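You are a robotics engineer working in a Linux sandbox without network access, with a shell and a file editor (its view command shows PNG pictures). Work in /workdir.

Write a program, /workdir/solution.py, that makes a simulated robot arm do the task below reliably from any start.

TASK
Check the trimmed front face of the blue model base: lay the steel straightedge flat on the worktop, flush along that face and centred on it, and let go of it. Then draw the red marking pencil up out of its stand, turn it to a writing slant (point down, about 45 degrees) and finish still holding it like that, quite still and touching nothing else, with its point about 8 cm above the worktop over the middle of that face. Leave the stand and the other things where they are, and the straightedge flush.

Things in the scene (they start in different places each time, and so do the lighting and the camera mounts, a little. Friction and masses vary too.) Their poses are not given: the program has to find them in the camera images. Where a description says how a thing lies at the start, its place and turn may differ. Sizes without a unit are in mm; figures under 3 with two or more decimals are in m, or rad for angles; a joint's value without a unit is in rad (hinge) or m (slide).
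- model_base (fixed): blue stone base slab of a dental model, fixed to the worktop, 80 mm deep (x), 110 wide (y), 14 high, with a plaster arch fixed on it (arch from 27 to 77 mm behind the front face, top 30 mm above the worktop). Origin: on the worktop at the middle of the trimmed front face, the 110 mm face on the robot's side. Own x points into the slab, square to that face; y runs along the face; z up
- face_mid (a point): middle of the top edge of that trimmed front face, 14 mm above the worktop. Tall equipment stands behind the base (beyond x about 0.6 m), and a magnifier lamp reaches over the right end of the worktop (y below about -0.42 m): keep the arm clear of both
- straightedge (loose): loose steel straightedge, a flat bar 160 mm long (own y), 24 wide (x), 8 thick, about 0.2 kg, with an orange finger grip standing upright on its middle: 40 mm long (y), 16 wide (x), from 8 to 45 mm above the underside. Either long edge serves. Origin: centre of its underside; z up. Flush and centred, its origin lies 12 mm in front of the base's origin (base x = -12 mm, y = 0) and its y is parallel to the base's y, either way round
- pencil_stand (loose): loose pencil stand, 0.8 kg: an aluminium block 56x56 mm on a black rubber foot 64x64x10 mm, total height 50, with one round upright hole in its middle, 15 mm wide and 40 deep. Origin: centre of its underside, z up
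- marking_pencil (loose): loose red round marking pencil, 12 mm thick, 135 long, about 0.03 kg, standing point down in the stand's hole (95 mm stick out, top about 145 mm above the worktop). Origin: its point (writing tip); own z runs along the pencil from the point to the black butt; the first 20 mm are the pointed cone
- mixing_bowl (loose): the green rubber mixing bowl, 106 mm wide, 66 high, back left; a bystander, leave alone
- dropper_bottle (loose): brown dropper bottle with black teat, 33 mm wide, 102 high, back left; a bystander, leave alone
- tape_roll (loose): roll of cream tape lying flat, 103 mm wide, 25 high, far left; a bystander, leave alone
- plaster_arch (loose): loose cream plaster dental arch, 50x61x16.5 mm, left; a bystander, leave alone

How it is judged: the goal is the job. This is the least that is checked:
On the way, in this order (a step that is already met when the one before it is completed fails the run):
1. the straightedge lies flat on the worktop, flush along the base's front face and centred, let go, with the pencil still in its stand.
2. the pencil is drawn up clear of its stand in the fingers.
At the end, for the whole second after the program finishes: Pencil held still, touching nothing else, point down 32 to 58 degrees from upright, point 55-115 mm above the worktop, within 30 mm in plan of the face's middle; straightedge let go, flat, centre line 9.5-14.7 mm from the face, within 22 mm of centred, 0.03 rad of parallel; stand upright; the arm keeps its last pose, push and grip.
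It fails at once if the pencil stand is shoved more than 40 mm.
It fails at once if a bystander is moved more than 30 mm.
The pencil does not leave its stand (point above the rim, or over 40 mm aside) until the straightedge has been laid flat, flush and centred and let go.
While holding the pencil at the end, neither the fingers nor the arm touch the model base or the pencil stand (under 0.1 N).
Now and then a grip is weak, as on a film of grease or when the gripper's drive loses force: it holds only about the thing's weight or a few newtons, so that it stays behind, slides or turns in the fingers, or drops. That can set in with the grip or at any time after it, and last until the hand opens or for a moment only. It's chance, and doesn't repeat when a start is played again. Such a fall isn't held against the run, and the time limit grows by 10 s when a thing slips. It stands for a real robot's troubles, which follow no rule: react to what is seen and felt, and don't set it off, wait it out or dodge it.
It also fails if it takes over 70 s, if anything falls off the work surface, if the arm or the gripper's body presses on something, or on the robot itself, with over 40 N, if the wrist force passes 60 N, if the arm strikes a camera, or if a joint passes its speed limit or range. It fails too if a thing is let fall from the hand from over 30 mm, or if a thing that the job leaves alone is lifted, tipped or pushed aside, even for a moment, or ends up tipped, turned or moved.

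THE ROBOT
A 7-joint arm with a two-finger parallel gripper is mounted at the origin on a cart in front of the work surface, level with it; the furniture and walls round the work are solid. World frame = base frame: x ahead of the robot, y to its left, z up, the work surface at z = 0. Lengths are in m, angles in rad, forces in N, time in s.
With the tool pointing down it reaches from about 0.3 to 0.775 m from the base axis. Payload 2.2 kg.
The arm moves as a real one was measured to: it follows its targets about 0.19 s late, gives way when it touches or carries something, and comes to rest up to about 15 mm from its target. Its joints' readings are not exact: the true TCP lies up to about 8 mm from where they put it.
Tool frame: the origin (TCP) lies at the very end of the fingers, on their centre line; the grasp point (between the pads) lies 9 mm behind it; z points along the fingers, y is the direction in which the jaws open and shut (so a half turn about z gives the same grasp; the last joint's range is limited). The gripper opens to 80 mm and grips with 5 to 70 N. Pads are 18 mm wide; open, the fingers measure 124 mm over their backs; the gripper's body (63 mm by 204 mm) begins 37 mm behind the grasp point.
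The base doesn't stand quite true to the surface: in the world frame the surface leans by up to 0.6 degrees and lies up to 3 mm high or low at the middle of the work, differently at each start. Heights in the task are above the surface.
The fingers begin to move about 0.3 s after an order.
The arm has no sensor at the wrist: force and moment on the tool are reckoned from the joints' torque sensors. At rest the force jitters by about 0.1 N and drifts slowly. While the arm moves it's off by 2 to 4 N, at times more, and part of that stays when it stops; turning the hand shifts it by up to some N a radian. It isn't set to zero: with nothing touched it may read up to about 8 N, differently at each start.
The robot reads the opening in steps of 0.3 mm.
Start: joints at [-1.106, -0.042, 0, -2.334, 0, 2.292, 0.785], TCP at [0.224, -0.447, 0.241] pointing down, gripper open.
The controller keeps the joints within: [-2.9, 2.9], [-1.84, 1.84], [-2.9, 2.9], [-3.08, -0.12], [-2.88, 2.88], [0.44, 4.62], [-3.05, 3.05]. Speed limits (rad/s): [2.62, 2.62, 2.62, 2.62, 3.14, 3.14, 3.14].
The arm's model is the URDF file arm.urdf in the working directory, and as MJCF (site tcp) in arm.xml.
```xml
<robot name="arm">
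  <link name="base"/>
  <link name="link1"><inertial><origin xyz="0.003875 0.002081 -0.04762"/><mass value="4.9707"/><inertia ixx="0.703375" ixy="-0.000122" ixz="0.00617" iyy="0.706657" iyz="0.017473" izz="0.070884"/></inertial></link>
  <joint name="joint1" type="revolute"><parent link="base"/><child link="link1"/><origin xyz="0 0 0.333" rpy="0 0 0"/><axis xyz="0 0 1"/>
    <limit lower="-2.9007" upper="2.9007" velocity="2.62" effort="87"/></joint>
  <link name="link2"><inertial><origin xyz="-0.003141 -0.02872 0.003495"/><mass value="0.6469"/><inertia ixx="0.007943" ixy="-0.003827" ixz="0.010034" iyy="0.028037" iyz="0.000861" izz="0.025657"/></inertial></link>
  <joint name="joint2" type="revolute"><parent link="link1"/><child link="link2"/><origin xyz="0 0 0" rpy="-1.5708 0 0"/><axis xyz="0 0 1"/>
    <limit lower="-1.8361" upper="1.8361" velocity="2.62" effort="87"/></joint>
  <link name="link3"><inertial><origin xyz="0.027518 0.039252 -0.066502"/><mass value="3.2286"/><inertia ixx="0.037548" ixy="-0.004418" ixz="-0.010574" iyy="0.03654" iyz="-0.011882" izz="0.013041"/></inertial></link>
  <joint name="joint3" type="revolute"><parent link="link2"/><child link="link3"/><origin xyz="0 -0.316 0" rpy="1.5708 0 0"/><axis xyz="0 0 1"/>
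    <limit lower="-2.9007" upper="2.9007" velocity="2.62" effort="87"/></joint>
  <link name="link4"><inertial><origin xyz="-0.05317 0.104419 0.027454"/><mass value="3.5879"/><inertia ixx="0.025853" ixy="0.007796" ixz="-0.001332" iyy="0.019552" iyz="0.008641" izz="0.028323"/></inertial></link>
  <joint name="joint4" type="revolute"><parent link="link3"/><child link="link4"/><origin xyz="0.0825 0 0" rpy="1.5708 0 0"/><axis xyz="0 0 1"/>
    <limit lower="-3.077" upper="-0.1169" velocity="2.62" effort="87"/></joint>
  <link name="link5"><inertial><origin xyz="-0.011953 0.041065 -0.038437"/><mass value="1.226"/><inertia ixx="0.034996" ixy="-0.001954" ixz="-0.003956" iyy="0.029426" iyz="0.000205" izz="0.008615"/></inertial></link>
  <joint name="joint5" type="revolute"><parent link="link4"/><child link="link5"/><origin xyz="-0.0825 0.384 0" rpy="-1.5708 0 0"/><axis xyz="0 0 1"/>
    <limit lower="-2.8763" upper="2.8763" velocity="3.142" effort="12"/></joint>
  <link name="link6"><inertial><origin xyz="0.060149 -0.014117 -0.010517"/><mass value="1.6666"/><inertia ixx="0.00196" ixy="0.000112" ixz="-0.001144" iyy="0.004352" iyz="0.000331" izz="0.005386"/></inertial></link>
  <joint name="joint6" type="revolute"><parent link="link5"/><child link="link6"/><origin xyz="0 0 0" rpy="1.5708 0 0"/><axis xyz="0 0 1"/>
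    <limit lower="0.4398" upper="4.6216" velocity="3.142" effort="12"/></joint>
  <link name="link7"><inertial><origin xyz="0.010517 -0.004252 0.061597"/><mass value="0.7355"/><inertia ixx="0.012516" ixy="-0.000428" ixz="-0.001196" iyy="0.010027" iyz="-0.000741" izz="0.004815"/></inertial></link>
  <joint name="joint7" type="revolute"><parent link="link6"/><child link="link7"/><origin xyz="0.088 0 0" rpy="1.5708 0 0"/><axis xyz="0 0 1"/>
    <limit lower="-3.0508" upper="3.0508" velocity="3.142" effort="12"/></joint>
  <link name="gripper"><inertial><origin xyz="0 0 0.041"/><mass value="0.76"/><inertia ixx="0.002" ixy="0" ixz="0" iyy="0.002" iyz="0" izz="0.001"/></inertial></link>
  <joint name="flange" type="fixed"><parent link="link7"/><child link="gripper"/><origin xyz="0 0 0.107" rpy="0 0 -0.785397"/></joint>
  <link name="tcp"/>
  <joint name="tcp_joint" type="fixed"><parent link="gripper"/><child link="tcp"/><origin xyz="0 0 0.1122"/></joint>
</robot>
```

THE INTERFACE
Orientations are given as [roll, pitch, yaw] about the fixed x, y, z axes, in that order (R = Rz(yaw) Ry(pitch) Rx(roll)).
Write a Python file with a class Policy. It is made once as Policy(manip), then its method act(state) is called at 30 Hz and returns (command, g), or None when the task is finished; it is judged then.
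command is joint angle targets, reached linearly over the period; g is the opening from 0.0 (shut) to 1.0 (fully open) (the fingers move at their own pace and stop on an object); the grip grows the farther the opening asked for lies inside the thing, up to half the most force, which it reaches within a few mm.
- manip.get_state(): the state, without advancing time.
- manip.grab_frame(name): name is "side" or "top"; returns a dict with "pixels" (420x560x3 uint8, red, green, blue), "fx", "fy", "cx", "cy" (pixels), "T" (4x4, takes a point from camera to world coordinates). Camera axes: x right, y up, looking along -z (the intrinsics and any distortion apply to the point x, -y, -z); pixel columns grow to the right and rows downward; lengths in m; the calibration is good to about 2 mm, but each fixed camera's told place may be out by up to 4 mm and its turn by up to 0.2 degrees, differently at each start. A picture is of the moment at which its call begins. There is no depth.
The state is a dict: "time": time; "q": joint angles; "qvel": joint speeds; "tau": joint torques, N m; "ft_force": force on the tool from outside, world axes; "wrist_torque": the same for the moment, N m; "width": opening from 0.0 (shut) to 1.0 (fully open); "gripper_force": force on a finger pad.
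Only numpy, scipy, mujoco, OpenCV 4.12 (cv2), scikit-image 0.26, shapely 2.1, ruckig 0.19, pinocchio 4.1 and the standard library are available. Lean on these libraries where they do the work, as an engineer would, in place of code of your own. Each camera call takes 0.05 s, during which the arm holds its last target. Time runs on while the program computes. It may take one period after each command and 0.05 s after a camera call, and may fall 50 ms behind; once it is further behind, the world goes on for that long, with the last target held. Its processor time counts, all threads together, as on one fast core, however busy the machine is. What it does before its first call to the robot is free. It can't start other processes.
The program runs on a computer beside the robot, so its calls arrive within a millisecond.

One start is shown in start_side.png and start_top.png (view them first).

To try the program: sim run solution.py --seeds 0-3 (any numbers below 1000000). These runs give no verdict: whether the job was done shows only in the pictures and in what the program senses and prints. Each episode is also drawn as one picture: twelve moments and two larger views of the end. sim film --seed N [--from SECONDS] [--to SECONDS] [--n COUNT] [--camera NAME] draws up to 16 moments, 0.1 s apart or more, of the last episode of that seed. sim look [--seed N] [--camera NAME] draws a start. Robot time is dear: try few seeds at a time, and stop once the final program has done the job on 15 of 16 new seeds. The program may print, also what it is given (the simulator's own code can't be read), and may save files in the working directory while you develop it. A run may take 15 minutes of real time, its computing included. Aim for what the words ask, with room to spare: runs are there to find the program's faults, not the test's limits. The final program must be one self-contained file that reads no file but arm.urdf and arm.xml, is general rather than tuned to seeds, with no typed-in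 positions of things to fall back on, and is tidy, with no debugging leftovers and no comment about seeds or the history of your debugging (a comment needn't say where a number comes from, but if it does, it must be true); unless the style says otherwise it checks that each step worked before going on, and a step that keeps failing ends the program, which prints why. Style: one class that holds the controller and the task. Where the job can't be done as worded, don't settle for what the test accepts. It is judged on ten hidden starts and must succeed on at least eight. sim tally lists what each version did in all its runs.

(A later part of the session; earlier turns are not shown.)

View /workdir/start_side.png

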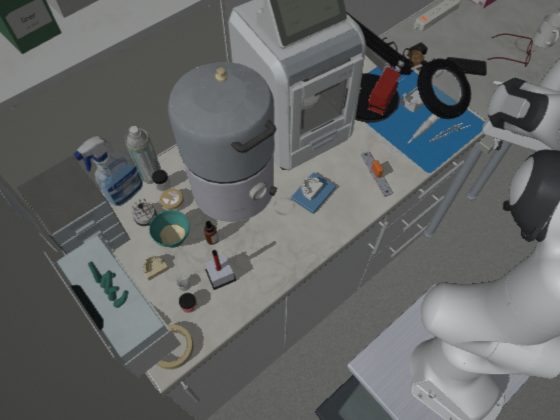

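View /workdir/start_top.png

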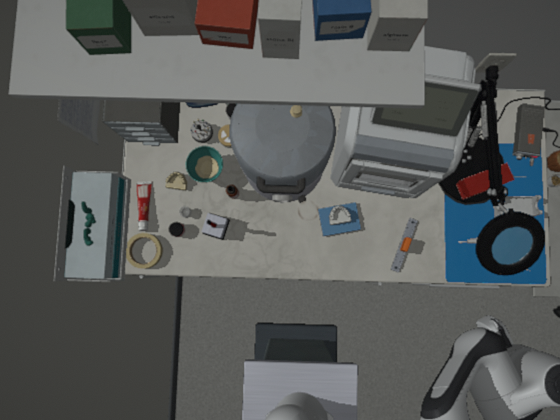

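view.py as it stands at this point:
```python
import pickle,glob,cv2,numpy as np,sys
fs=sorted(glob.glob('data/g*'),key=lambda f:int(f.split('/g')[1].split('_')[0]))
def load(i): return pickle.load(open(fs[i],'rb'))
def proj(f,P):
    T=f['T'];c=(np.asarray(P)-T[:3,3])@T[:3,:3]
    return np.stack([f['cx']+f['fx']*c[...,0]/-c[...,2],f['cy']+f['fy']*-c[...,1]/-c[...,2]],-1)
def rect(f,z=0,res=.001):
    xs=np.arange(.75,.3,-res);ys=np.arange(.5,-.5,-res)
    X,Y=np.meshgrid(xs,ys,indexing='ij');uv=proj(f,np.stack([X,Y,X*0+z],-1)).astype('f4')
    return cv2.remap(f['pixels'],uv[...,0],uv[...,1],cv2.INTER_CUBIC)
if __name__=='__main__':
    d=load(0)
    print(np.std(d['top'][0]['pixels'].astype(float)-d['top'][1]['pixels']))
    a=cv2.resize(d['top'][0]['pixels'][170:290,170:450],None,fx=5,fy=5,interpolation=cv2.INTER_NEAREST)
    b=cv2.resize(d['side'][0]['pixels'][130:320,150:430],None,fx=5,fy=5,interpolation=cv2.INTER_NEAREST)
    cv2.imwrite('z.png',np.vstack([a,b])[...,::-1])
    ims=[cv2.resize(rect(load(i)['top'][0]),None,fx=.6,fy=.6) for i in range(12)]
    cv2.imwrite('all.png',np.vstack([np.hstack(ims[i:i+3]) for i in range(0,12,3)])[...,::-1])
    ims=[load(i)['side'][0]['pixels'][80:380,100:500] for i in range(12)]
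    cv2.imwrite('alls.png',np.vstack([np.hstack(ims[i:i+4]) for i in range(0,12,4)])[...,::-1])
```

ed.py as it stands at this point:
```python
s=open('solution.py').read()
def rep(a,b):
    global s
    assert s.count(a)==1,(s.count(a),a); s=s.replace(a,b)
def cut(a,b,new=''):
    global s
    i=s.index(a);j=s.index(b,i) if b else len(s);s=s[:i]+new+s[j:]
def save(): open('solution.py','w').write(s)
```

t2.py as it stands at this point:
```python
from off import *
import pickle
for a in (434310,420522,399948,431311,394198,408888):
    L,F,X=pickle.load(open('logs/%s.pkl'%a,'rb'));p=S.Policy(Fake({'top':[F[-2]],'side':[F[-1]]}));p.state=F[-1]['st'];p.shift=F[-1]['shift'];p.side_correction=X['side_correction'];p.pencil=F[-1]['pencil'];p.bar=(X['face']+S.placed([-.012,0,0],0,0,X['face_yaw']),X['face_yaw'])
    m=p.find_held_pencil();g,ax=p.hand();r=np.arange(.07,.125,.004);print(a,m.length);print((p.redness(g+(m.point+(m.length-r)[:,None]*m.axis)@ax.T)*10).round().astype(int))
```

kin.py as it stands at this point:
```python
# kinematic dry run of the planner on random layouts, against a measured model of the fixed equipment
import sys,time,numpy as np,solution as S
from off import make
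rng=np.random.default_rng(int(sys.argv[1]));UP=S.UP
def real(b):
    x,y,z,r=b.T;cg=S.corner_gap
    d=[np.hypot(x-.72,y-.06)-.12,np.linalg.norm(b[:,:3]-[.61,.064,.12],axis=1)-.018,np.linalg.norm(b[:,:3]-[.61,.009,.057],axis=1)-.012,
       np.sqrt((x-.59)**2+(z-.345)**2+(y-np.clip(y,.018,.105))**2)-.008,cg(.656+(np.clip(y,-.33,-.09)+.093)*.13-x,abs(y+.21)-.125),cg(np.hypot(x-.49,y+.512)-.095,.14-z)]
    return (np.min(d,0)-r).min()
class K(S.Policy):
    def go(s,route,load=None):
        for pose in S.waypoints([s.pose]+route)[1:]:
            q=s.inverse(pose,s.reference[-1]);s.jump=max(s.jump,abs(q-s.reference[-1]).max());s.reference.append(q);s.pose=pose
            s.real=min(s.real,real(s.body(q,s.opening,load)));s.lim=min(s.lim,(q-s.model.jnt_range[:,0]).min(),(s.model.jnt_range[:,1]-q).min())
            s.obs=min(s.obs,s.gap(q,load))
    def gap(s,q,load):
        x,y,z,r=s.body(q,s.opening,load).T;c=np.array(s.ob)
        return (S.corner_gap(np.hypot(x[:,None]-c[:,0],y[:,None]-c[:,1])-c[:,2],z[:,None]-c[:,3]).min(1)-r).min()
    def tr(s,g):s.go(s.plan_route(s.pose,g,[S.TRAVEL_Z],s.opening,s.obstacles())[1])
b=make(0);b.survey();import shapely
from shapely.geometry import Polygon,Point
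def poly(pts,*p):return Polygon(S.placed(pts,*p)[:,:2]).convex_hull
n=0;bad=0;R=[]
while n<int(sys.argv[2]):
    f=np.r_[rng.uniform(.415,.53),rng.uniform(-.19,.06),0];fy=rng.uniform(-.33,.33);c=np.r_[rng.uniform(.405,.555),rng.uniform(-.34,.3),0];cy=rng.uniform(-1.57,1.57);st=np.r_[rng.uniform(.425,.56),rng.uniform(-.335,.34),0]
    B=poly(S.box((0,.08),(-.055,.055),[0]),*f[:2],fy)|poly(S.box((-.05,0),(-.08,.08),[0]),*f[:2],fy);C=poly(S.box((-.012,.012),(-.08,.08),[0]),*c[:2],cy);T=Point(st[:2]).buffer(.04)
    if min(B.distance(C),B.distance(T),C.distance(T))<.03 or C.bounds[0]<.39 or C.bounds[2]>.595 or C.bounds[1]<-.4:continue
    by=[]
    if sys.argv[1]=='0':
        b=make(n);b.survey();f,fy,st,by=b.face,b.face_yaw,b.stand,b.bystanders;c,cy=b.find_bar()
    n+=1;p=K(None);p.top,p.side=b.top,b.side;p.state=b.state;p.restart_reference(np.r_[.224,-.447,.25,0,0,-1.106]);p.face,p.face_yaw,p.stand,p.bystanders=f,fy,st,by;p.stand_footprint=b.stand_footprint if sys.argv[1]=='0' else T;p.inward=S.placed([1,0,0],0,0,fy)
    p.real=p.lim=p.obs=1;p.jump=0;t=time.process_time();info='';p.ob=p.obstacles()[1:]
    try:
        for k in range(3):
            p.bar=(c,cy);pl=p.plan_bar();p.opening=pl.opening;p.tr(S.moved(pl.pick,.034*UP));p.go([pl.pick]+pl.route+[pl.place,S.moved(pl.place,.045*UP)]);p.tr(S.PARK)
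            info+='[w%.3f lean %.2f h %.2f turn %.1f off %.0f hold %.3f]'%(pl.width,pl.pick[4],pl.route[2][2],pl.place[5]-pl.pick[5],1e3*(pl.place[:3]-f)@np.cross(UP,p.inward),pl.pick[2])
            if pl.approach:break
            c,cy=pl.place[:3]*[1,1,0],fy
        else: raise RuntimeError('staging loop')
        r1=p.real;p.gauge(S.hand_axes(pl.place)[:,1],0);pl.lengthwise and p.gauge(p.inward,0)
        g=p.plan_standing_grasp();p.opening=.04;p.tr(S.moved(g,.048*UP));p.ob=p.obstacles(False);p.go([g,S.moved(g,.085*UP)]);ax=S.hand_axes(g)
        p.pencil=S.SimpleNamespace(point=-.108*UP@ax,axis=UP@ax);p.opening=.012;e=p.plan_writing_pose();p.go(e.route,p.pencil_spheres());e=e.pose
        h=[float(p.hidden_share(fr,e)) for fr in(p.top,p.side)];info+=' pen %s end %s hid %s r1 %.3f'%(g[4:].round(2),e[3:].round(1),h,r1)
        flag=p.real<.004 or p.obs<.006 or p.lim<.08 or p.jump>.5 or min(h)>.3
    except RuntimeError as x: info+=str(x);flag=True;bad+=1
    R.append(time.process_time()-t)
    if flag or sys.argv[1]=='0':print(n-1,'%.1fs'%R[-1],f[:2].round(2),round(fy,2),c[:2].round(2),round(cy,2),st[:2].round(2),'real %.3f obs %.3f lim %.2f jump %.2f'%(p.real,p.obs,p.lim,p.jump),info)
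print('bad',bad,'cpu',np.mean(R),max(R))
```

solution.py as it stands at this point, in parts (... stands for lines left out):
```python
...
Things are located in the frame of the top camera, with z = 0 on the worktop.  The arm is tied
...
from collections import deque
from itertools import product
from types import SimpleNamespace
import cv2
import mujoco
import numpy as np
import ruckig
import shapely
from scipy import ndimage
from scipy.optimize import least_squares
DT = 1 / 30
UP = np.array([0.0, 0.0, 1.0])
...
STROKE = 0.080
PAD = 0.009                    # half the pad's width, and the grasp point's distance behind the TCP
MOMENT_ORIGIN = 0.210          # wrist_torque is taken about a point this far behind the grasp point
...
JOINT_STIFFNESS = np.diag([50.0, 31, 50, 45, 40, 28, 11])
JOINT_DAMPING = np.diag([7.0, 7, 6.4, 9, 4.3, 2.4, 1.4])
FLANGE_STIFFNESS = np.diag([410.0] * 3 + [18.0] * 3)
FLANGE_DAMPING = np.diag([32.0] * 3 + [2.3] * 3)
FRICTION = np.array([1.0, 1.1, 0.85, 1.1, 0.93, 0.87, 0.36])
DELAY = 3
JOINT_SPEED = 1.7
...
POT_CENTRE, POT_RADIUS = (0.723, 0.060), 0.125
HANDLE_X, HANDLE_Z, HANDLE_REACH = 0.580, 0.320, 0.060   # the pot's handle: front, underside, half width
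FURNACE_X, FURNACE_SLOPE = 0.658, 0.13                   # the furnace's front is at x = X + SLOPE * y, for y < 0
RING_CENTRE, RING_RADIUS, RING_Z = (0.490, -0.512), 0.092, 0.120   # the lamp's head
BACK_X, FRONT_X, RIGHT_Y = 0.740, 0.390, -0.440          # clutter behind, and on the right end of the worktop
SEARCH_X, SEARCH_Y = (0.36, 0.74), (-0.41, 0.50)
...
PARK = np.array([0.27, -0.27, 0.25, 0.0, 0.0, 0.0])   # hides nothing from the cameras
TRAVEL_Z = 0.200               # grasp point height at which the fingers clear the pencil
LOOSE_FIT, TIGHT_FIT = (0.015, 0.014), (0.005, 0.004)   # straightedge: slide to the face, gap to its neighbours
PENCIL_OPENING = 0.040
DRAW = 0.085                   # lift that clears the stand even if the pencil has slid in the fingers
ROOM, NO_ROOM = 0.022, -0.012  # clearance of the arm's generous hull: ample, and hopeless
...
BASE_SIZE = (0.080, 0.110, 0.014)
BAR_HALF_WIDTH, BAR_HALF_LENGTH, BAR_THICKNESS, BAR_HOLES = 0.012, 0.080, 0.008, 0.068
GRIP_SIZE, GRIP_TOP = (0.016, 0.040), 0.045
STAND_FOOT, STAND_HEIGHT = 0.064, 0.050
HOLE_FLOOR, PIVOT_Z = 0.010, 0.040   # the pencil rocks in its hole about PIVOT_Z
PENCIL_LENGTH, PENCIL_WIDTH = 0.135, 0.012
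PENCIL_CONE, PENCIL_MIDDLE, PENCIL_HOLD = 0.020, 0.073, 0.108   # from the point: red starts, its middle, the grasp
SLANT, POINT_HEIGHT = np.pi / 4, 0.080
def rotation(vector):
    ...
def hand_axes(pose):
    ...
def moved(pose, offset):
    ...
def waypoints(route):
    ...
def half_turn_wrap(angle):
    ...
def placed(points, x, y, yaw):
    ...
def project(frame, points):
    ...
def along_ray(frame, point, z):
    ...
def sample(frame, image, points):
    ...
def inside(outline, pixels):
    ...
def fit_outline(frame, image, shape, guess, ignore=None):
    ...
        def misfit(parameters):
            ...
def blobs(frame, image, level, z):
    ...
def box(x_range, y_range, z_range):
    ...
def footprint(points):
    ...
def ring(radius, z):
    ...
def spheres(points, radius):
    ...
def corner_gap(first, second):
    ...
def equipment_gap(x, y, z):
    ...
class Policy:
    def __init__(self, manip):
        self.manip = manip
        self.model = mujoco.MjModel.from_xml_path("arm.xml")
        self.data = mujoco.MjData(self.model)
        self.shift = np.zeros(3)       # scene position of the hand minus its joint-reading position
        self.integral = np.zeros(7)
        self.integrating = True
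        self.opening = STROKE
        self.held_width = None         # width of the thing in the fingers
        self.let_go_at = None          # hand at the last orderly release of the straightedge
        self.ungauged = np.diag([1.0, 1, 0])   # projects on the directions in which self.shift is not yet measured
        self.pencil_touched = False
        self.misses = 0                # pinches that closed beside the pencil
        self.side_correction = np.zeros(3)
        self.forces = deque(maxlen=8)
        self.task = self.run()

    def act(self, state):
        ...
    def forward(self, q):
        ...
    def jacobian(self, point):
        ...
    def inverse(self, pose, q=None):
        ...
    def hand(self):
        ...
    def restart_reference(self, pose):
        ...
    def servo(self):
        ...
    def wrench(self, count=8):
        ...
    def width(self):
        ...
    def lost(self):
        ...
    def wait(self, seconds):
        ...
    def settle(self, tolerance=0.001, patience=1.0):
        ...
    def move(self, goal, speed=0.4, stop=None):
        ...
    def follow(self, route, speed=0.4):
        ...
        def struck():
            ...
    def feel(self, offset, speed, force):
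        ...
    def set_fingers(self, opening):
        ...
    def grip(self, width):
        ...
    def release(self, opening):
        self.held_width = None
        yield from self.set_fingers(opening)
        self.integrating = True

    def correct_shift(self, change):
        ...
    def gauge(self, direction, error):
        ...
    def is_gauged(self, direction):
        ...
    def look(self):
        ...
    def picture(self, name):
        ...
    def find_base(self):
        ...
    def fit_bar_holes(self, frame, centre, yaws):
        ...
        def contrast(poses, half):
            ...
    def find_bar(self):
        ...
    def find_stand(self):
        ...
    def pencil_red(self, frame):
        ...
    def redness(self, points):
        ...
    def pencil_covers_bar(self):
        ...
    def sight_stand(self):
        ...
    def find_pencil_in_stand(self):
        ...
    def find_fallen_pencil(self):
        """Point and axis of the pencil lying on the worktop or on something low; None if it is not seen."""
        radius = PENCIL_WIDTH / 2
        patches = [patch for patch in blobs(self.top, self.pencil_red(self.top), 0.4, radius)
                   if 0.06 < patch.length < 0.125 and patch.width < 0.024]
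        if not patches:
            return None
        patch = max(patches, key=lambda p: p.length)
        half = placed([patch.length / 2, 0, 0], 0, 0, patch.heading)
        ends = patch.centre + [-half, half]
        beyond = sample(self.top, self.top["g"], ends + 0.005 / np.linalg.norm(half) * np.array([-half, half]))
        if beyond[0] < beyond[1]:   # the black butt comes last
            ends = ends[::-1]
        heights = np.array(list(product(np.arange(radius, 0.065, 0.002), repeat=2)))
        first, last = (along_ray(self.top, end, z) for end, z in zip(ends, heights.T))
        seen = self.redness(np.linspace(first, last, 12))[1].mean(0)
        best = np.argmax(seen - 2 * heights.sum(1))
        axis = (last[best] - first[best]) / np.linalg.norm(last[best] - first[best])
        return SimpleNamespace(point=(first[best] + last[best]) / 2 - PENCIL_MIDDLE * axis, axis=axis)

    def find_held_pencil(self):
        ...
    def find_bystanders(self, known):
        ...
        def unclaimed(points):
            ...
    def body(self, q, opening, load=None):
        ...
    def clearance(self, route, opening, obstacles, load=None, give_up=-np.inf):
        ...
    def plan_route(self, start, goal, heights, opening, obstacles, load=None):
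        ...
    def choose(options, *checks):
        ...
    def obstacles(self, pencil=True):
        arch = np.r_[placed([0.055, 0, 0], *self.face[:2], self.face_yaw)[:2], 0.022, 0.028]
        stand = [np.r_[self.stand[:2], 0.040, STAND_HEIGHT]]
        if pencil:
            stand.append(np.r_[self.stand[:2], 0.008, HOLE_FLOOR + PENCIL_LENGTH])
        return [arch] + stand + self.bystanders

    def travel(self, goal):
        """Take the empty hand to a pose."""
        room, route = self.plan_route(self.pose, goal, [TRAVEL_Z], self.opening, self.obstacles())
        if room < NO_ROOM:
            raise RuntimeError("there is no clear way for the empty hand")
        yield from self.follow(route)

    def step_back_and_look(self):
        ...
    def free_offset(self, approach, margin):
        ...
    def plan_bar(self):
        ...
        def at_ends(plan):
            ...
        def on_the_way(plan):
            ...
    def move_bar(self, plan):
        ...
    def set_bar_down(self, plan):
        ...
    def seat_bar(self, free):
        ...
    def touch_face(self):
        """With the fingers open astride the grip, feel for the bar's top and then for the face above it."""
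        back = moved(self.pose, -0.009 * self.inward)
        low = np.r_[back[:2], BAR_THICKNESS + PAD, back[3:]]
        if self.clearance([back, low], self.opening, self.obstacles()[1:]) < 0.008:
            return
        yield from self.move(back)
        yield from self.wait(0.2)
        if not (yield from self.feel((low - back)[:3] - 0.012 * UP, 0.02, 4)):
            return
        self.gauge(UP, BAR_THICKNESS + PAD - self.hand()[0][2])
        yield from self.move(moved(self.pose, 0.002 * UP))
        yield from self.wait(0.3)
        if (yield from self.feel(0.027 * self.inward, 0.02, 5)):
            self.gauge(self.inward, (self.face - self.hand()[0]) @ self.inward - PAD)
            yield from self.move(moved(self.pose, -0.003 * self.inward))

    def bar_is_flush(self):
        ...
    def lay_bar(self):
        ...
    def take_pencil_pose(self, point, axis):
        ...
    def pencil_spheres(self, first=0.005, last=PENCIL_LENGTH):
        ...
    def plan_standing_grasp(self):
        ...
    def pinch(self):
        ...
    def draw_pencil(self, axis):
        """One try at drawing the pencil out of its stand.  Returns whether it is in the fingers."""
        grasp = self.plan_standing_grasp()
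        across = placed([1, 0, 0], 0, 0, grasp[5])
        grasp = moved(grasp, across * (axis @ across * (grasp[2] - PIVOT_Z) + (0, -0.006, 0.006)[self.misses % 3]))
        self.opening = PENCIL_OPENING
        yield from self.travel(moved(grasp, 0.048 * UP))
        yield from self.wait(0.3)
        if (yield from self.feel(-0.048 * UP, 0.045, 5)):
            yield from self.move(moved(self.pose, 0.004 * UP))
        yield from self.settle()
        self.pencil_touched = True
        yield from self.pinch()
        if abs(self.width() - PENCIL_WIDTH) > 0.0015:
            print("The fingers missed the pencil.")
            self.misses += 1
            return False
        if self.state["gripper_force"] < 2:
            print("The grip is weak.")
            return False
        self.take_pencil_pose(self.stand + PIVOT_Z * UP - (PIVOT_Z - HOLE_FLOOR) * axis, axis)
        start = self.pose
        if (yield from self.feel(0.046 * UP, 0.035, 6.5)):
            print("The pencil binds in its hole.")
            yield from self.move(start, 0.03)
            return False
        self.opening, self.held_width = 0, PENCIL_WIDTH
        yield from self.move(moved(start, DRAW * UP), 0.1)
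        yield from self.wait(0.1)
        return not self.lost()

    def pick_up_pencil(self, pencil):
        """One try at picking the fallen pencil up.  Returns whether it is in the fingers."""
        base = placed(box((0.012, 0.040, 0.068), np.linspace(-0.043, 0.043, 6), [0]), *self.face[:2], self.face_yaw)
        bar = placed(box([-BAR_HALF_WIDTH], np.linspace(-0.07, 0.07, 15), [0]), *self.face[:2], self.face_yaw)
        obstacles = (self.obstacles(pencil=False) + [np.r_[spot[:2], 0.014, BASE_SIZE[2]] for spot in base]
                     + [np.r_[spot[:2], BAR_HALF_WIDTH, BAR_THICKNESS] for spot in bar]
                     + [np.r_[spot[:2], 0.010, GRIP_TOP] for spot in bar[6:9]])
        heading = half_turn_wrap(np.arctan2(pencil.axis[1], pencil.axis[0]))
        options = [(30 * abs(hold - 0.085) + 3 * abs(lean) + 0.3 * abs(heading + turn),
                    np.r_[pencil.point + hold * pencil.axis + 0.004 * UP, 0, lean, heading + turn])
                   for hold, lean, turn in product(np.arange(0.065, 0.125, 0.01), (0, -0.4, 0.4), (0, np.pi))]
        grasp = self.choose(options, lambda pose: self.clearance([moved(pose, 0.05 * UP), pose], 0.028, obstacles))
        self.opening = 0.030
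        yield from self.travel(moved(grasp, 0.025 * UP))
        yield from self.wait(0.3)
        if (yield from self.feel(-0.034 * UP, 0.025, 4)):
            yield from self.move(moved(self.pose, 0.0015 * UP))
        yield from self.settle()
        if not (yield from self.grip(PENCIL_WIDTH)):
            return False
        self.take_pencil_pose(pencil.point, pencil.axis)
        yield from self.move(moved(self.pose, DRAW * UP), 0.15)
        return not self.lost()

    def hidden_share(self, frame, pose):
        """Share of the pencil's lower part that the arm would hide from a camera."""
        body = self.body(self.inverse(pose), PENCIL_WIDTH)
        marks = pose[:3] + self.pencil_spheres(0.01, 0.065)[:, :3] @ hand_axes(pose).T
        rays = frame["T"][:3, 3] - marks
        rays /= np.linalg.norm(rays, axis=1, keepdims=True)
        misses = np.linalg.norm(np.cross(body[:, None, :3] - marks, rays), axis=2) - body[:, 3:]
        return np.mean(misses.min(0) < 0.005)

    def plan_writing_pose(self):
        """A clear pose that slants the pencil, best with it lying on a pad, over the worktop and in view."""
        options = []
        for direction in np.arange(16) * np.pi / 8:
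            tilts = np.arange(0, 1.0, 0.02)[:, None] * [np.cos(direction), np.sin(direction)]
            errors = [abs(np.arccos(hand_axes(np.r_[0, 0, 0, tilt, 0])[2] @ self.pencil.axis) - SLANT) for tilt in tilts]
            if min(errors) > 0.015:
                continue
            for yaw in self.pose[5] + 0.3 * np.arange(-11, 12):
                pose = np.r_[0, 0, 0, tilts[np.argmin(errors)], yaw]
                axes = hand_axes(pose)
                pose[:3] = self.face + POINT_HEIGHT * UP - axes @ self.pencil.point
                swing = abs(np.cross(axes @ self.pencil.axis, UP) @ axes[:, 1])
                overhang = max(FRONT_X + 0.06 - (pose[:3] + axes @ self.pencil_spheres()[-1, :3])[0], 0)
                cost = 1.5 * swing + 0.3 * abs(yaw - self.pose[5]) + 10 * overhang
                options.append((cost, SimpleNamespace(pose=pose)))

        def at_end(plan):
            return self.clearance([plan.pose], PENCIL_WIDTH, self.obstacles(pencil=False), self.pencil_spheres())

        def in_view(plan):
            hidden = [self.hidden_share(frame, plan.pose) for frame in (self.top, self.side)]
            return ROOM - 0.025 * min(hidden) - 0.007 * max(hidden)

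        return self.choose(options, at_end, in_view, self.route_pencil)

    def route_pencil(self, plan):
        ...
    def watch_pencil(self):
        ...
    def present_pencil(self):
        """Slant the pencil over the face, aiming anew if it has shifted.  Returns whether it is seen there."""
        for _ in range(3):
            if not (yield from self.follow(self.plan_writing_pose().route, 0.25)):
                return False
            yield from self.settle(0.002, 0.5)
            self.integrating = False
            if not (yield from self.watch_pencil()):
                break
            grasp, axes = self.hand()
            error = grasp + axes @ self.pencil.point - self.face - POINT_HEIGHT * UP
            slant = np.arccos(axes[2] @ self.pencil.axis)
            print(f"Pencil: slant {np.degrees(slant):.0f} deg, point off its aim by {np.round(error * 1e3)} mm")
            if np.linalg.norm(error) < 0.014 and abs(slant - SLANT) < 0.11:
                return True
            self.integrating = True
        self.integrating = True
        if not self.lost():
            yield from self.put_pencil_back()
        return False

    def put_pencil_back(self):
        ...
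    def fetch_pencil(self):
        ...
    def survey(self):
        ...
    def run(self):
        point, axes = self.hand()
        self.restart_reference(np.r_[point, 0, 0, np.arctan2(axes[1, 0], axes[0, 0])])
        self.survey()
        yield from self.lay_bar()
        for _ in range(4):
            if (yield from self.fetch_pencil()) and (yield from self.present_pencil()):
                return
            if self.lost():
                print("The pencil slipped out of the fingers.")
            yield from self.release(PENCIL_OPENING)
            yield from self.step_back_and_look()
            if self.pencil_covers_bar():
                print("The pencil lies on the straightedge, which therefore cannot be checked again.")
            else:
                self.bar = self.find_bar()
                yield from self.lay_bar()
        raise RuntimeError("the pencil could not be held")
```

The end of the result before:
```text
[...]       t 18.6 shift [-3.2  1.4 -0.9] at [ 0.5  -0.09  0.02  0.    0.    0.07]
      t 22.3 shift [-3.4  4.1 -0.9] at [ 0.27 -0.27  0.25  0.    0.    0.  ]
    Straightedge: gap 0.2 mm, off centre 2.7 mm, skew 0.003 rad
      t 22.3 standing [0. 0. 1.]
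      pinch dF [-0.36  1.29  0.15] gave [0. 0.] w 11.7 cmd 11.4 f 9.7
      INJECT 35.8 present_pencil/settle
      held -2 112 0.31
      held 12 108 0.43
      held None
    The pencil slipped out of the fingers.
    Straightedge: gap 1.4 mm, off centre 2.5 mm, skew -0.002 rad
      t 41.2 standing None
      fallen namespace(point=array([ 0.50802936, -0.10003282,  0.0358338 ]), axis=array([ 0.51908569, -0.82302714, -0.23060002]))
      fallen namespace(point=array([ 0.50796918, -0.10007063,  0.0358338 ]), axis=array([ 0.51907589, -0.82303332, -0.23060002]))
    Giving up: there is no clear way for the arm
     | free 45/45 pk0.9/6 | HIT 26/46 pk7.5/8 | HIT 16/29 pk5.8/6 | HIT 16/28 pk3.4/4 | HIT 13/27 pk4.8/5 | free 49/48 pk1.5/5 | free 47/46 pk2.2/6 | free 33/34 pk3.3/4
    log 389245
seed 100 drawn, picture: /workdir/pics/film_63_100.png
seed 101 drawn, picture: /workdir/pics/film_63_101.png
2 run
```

```bash
cd /workdir; cat > seq.py <<'E'
import sys,pickle,numpy as np,cv2
from view import proj
rows=[]
for a,t0 in zip(sys.argv[1::2],sys.argv[2::2]):
    L,F,X=pickle.load(open('logs/%s.pkl'%a,'rb'));last=-9;ims=[[],[]]
    for f,g in zip(F[::2],F[1::2]):
        t=f['st']['time']
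        if t>float(t0) and t-last>2 and len(ims[0])<6:
            last=t
            for k,h in enumerate((f,g)):
                u,v=proj(h,X['face']+[0,-.04,.05]).astype(int);im=cv2.resize(h['pixels'][v-50:v+50,u-50:u+50],None,fx=3,fy=3,interpolation=cv2.INTER_CUBIC);cv2.putText(im,'%.1f'%t,(5,20),0,.6,(255,255,0),2);ims[k].append(im)
    rows+=[np.hstack(r+[r[0]*0]*(6-len(r))) for r in ims]
cv2.imwrite('z.png',np.vstack(rows)[...,::-1])
E
python3 seq.py 417102 40 398284 40 389245 40
```

View /workdir/z.png

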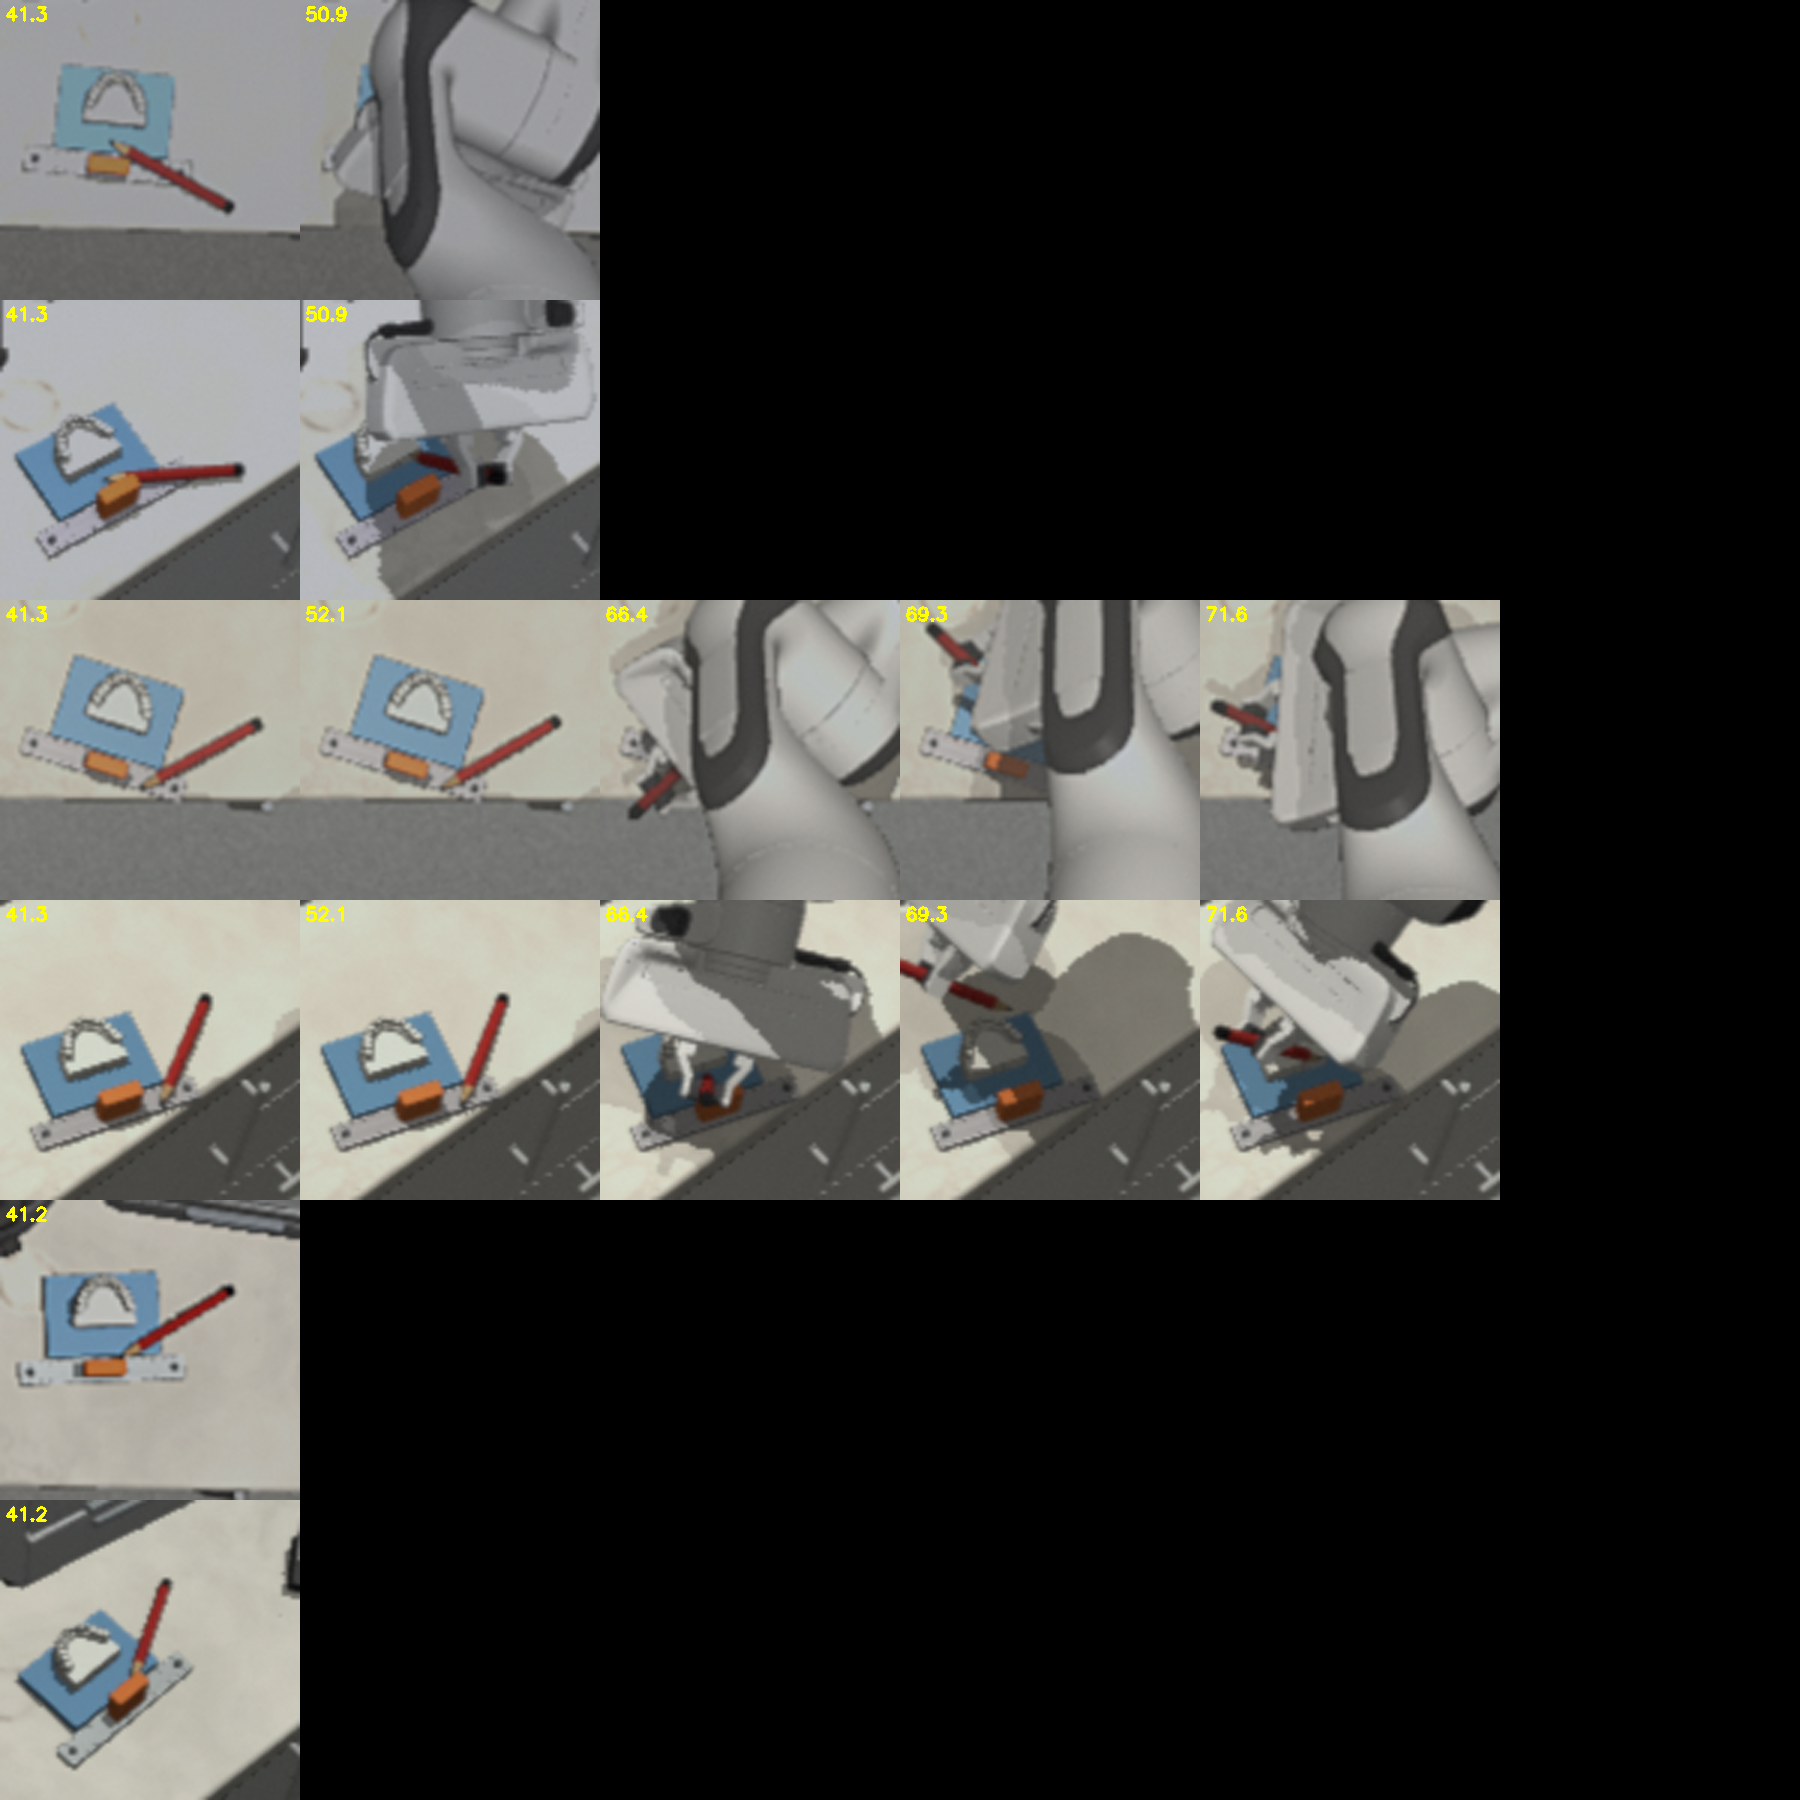

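```bash
cd /workdir; python3 - <<'E'
from ed import rep,cut,save
cut('''        seen = self.redness(np.linspace(first, last, 12))''','''        axis = (last[best]''','''        line, low = np.linspace(first, last, 20)[:, :, None], np.array(self.low_things())
        over = np.linalg.norm(line[..., :2] - low[:, :2], axis=-1) < low[:, 2]
        sunk = (over & (line[..., 2] - radius < low[:, 3] - 0.001)).any(axis=(0, 2))
        best = np.argmin(heights.sum(1) + sunk)   # it lies as low as the things under it allow
''')
cut('''        base = placed(box((0.012, 0.040''','''        self.opening = 0.030''','''        heading = half_turn_wrap(np.arctan2(pencil.axis[1], pencil.axis[0]))
        options = []
        for hold, lean, turn in product(np.arange(0.065, 0.12, 0.01), np.arange(-0.6, 0.61, 0.2), (0, np.pi)):
            pose = np.r_[pencil.point + hold * pencil.axis + 0.004 * UP, 0, lean, heading + turn]
            squareness = np.arccos(-hand_axes(pose)[:, 2] @ pencil.axis)   # a square grasp would hide the point
            options.append((30 * abs(hold - 0.095) + 5 * abs(squareness - 1.15) + 0.3 * abs(pose[5]), pose))
        obstacles = self.low_things()
        grasp = self.choose(options, lambda pose: self.clearance([moved(pose, DRAW * UP), pose], 0.028, obstacles))
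''')
rep('''    def travel(self''','''    def low_things(self):
        """The obstacles once the pencil is out, with the base and the laid straightedge added."""
        base = placed(box((0.012, 0.030, 0.050, 0.068), np.linspace(-0.043, 0.043, 6), [0]), *self.face[:2], self.face_yaw)
        bar = placed(box([0], np.linspace(-0.07, 0.07, 15), [0]), *self.bar[0][:2], self.bar[1])
        parts = ((base, 0.014, BASE_SIZE[2]), (bar, BAR_HALF_WIDTH, BAR_THICKNESS), (bar[6:9], 0.009, GRIP_TOP))
        return self.obstacles(pencil=False) + [np.r_[spot[:2], radius, height]
                                               for spots, radius, height in parts for spot in spots]

    def travel(self''')
rep("np.arange(0, 1.0, 0.02)[:, None] * [np.cos(direction)","np.arange(0, 1.16, 0.02)[:, None] * [np.cos(direction)")
rep("cost = 1.5 * swing + 0.3 * abs(yaw - self.pose[5]) + 10 * overhang","cost = 1.5 * swing + 0.3 * abs(yaw - self.pose[5]) + 10 * overhang")
cut("    def hidden_share","    def plan_writing_pose",'''    def hidden_shares(self, q):
        """For each camera, the share of the pencil's lower part that the arm hides from it."""
        body = self.body(q, PENCIL_WIDTH)
        grasp, axes = self.forward(q)
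        marks = grasp + self.shift + self.pencil_spheres(0.01, 0.065)[:, :3] @ axes.T
        shares = []
        for frame in (self.top, self.side):
            rays = frame["T"][:3, 3] - marks
            rays /= np.linalg.norm(rays, axis=1, keepdims=True)
            misses = np.linalg.norm(np.cross(body[:, None, :3] - marks, rays), axis=2) - body[:, 3:]
            shares.append(np.mean(misses.min(0) < 0.005))
        return shares

''')
rep("hidden = [self.hidden_share(frame, plan.pose) for frame in (self.top, self.side)]","hidden = self.hidden_shares(self.inverse(plan.pose))")
rep('''            if not (yield from self.watch_pencil()):
''','''            if min(self.hidden_shares(self.state["q"])) > 0.45:
                print("The arm hides the pencil; it is checked by the fingers only.")
                yield from self.wait(0.4)
                return not self.lost()
            if not (yield from self.watch_pencil()):
''')
rep("""            yield from self.release(PENCIL_OPENING)
""","""            yield from self.release(PENCIL_OPENING)
""")
rep('''        self.held_width = None
        yield from self.set_fingers(opening)
        self.integrating = True''','''        self.held_width = None
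        yield from self.set_fingers(opening)
        self.integrating = True''')
rep("Returns whether it is seen there.","Returns whether it stays there.")
rep("self.feel((low - back)[:3] - 0.012 * UP, 0.02, 4)","self.feel((low - back)[:3] - 0.012 * UP, 0.02, 5)")
rep("self.feel(-0.048 * UP, 0.045, 5)","self.feel(-0.048 * UP, 0.045, 6)")
rep("self.feel(-0.034 * UP, 0.025, 4)","self.feel(-0.034 * UP, 0.025, 5)")
save()
s=open('kin.py').read().replace("[float(p.hidden_share(fr,e)) for fr in(p.top,p.side)]","[float(x) for x in p.hidden_shares(p.reference[-1])]")
s=s.replace("        flag=p.real","""        if len(sys.argv)>3:
            p.bar=(f-.012*p.inward,fy);a=rng.uniform(-np.pi,np.pi);axis=np.array([np.cos(a),np.sin(a),0]);mid=np.r_[rng.uniform(.42,.55),f[1]+rng.choice([-1,1])*rng.uniform(.15,.22),.006]
            if np.linalg.norm((mid-st)[:2])<.11 or mid[1]<-.33: continue
            p.opening=.04;p.tr(S.PARK);pen=S.SimpleNamespace(point=mid-.07*axis,axis=axis);got=[];p.travel=lambda g:(got.append(g),iter([0]))[1];next(p.pick_up_pencil(pen));g=S.moved(got[0],-.025*UP);p.tr(got[0]);p.go([g]);p.state=dict(q=p.reference[-1]);p.take_pencil_pose(pen.point,axis);p.go([S.moved(g,.085*UP)]);p.opening=.012
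            e=p.plan_writing_pose();p.go(e.route,p.pencil_spheres());h=[float(x) for x in p.hidden_shares(p.reference[-1])];info='FALLEN %s %.1f lean %.1f end %s hid %s'%(mid[:2].round(2),a,g[4],e.pose[3:].round(1),h)
        flag=p.real""")
open('kin.py','w').write(s)
E
OMP_NUM_THREADS=1 python3 kin.py 0 44 | sed 's/\[ */[/g; s/  */ /g; s/^\([0-9]* [0-9.]*s\).*real/\1 real/; s/\[w.*pen//' | tail -45 | cut -c1-130 | awk 'NR%3==0'; OMP_NUM_THREADS=1 python3 kin.py 2 70 f | sed 's/\[ */[/g; s/  */ /g'
```

```text
2 0.2s real 0.027 obs 0.019 lim 0.24 jump 0.11  [-0.35 -0. ] end [0.8 -0.3 -0. ] hid [0.0, 0.0] r1 0.078
5 0.4s real 0.022 obs 0.019 lim 0.21 jump 0.32  [-0.35 -0. ] end [0.8 -0.3 0.3] hid [0.0, 0.0] r1 0.022
8 0.3s real 0.049 obs 0.019 lim 0.28 jump 0.29  [-0.35 -0. ] end [0.8 -0.3 -0. ] hid [0.0, 0.0] r1 0.051
11 0.5s real 0.052 obs 0.019 lim 0.29 jump 0.34  [-0.35 -0.6 ] end [0.7 0. -0.3] hid [0.0, 0.0] r1 0.058
14 0.3s real 0.023 obs 0.019 lim 0.25 jump 0.32  [-0.35 -0. ] end [0.8 -0.3 0.3] hid [0.0, 0.0] r1 0.023
17 0.3s real 0.043 obs 0.019 lim 0.18 jump 0.28  [-0.35 -0. ] end [0.8 -0.3 -0. ] hid [0.0, 0.0] r1 0.043
20 0.4s real 0.057 obs 0.019 lim 0.25 jump 0.28  [-0.35 -0. ] end [0.8 -0.3 -0. ] hid [0.0, 0.0] r1 0.057
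23 0.2s real 0.023 obs 0.019 lim 0.28 jump 0.20  [-0.35 -0.4 ] end [0.8 -0.3 -0.1] hid [0.125, 0.0] r1 0.084
26 0.5s real 0.040 obs 0.019 lim 0.17 jump 0.33  [-0.35 -0.6 ] end [0.7 0. -0. ] hid [0.25, 0.0] r1 0.040
29 0.5s real 0.037 obs 0.019 lim 0.29 jump 0.32  [-0.35 -0.2 ] end [0.7 0. -0.2] hid [0.0, 0.0] r1 0.088
32 0.8s real 0.032 obs 0.019 lim 0.28 jump 0.31  [-0.35 -0.6 ] end [0.7 0. -0.6] hid [0.375, 0.0] r1 0.032
35 0.3s real 0.061 obs 0.019 lim 0.27 jump 0.19  [-0.35 -0. ] end [0.8 -0.3 -0.6] hid [0.0, 0.0] r1 0.079
38 0.4s real 0.027 obs 0.019 lim 0.30 jump 0.37  [-0.35 -0.2 ] end [0.8 -0.3 -0.2] hid [0.0, 0.0] r1 0.037
41 0.4s real 0.041 obs 0.019 lim 0.28 jump 0.34  [-0.35 -0. ] end [0.8 -0.3 -0. ] hid [0.125, 0.0] r1 0.090
bad 0 cpu 0.3899858943636367 1.1332564540000014
8 0.6s [0.52 -0.16] -0.21 [0.51 -0. ] -1.29 [0.52 0.31] real 0.026 obs 0.019 lim 0.16 jump 0.23 [w0.016 lean 0.00 h 0.08 turn 1.1 off 0 hold 0.037] pen [-0.35 1.4 ] end [-0.8 -0.3 2.3] hid [0.0, 0.0] r1 0.026there is no clear way for the arm
14 6.5s [0.53 -0.18] 0.14 [0.55 0.28] 0.3 [0.53 0.12] real 0.016 obs 0.019 lim 0.14 jump 0.63 FALLEN [0.46 -0.03] -3.0 lean -0.6 end [0.1 0.2 3.1] hid [1.0, 0.5]
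20 0.8s [0.52 -0.03] 0.11 [0.52 0.21] 0.06 [0.56 -0.33] real 0.010 obs 0.016 lim 0.37 jump 0.27 FALLEN [0.44 -0.23] -1.6 lean -0.4 end [-0.5 0.5 2.4] hid [1.0, 0.5]
26 1.1s [0.52 0.04] 0.25 [0.43 0.26] -0.28 [0.44 -0.29] real 0.023 obs 0.019 lim 0.22 jump 0.51 FALLEN [0.49 0.21] 1.3 lean 0.4 end [-0.5 -0.5 3.1] hid [1.0, 0.25]
27 0.5s [0.45 -0.06] 0.01 [0.49 0.18] 0.81 [0.44 -0.26] real 0.018 obs 0.019 lim 0.32 jump 0.23 FALLEN [0.48 0.09] 0.8 lean 0.2 end [0.8 -0.8 0.5] hid [0.5, 0.375]
28 3.4s [0.45 -0.15] -0.29 [0.5 0.06] 0.19 [0.5 0.28] real 0.030 obs 0.019 lim 0.13 jump 0.83 FALLEN [0.47 0.01] 3.0 lean -0.6 end [-0.2 0.2 1.9] hid [0.375, 1.0]
29 0.7s [0.46 -0.05] -0.1 [0.53 -0.21] -0.68 [0.5 0.31] real 0.024 obs 0.019 lim 0.19 jump 0.33 FALLEN [0.53 -0.23] -0.8 lean 0.2 end [0.8 -0.8 0.4] hid [0.5, 0.375]
40 1.2s [0.45 0.02] 0.17 [0.51 0.17] 1.33 [0.43 0.29] real 0.012 obs 0.019 lim 0.22 jump 0.45 FALLEN [0.53 0.21] -1.1 lean 0.0 end [0.3 -0.8 1.3] hid [1.0, 0.375]
41 0.7s [0.49 -0.17] 0.25 [0.45 0.21] 0.07 [0.55 0.26] real 0.013 obs 0.019 lim 0.25 jump 0.42 FALLEN [0.48 0.03] -0.8 lean 0.2 end [0.8 -0.8 0.1] hid [0.5, 0.375]
46 0.6s [0.51 -0.01] 0.15 [0.48 0.21] 1.23 [0.44 -0.29] real 0.022 obs 0.017 lim 0.23 jump 0.34 FALLEN [0.53 -0.19] 3.1 lean -0.2 end [-0.8 0.8 -2.7] hid [0.75, 0.375]
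55 0.6s [0.53 0.05] -0.27 [0.5 0.24] 1.02 [0.45 -0.29] real 0.017 obs 0.019 lim 0.17 jump 0.52 FALLEN [0.54 0.27] -3.1 lean -0.4 end [-0.5 0.5 2.2] hid [1.0, 0.125]
65 0.8s [0.49 -0.12] 0.26 [0.51 -0.28] -1.55 [0.49 0.31] real 0.016 obs 0.019 lim 0.18 jump 0.32 FALLEN [0.48 -0.32] -0.9 lean 0.2 end [0.8 -0.8 0. ] hid [0.5, 0.375]
68 0.7s [0.42 0.05] -0.2 [0.52 -0.14] 0.23 [0.45 -0.27] real 0.036 obs 0.012 lim 0.16 jump 0.30 FALLEN [0.5 -0.12] -0.7 lean 0.4 end [-0. -0.4 -1.3] hid [1.0, 0.625]
69 0.7s [0.5 -0.07] 0.24 [0.51 -0.3 ] -0.25 [0.54 0.1 ] real 0.014 obs 0.019 lim 0.30 jump 0.30 FALLEN [0.48 -0.27] -1.8 lean -0.4 end [0. 0.4 2.2] hid [1.0, 0.5]
bad 1 cpu 0.9107444241794871 6.491077130999999
```

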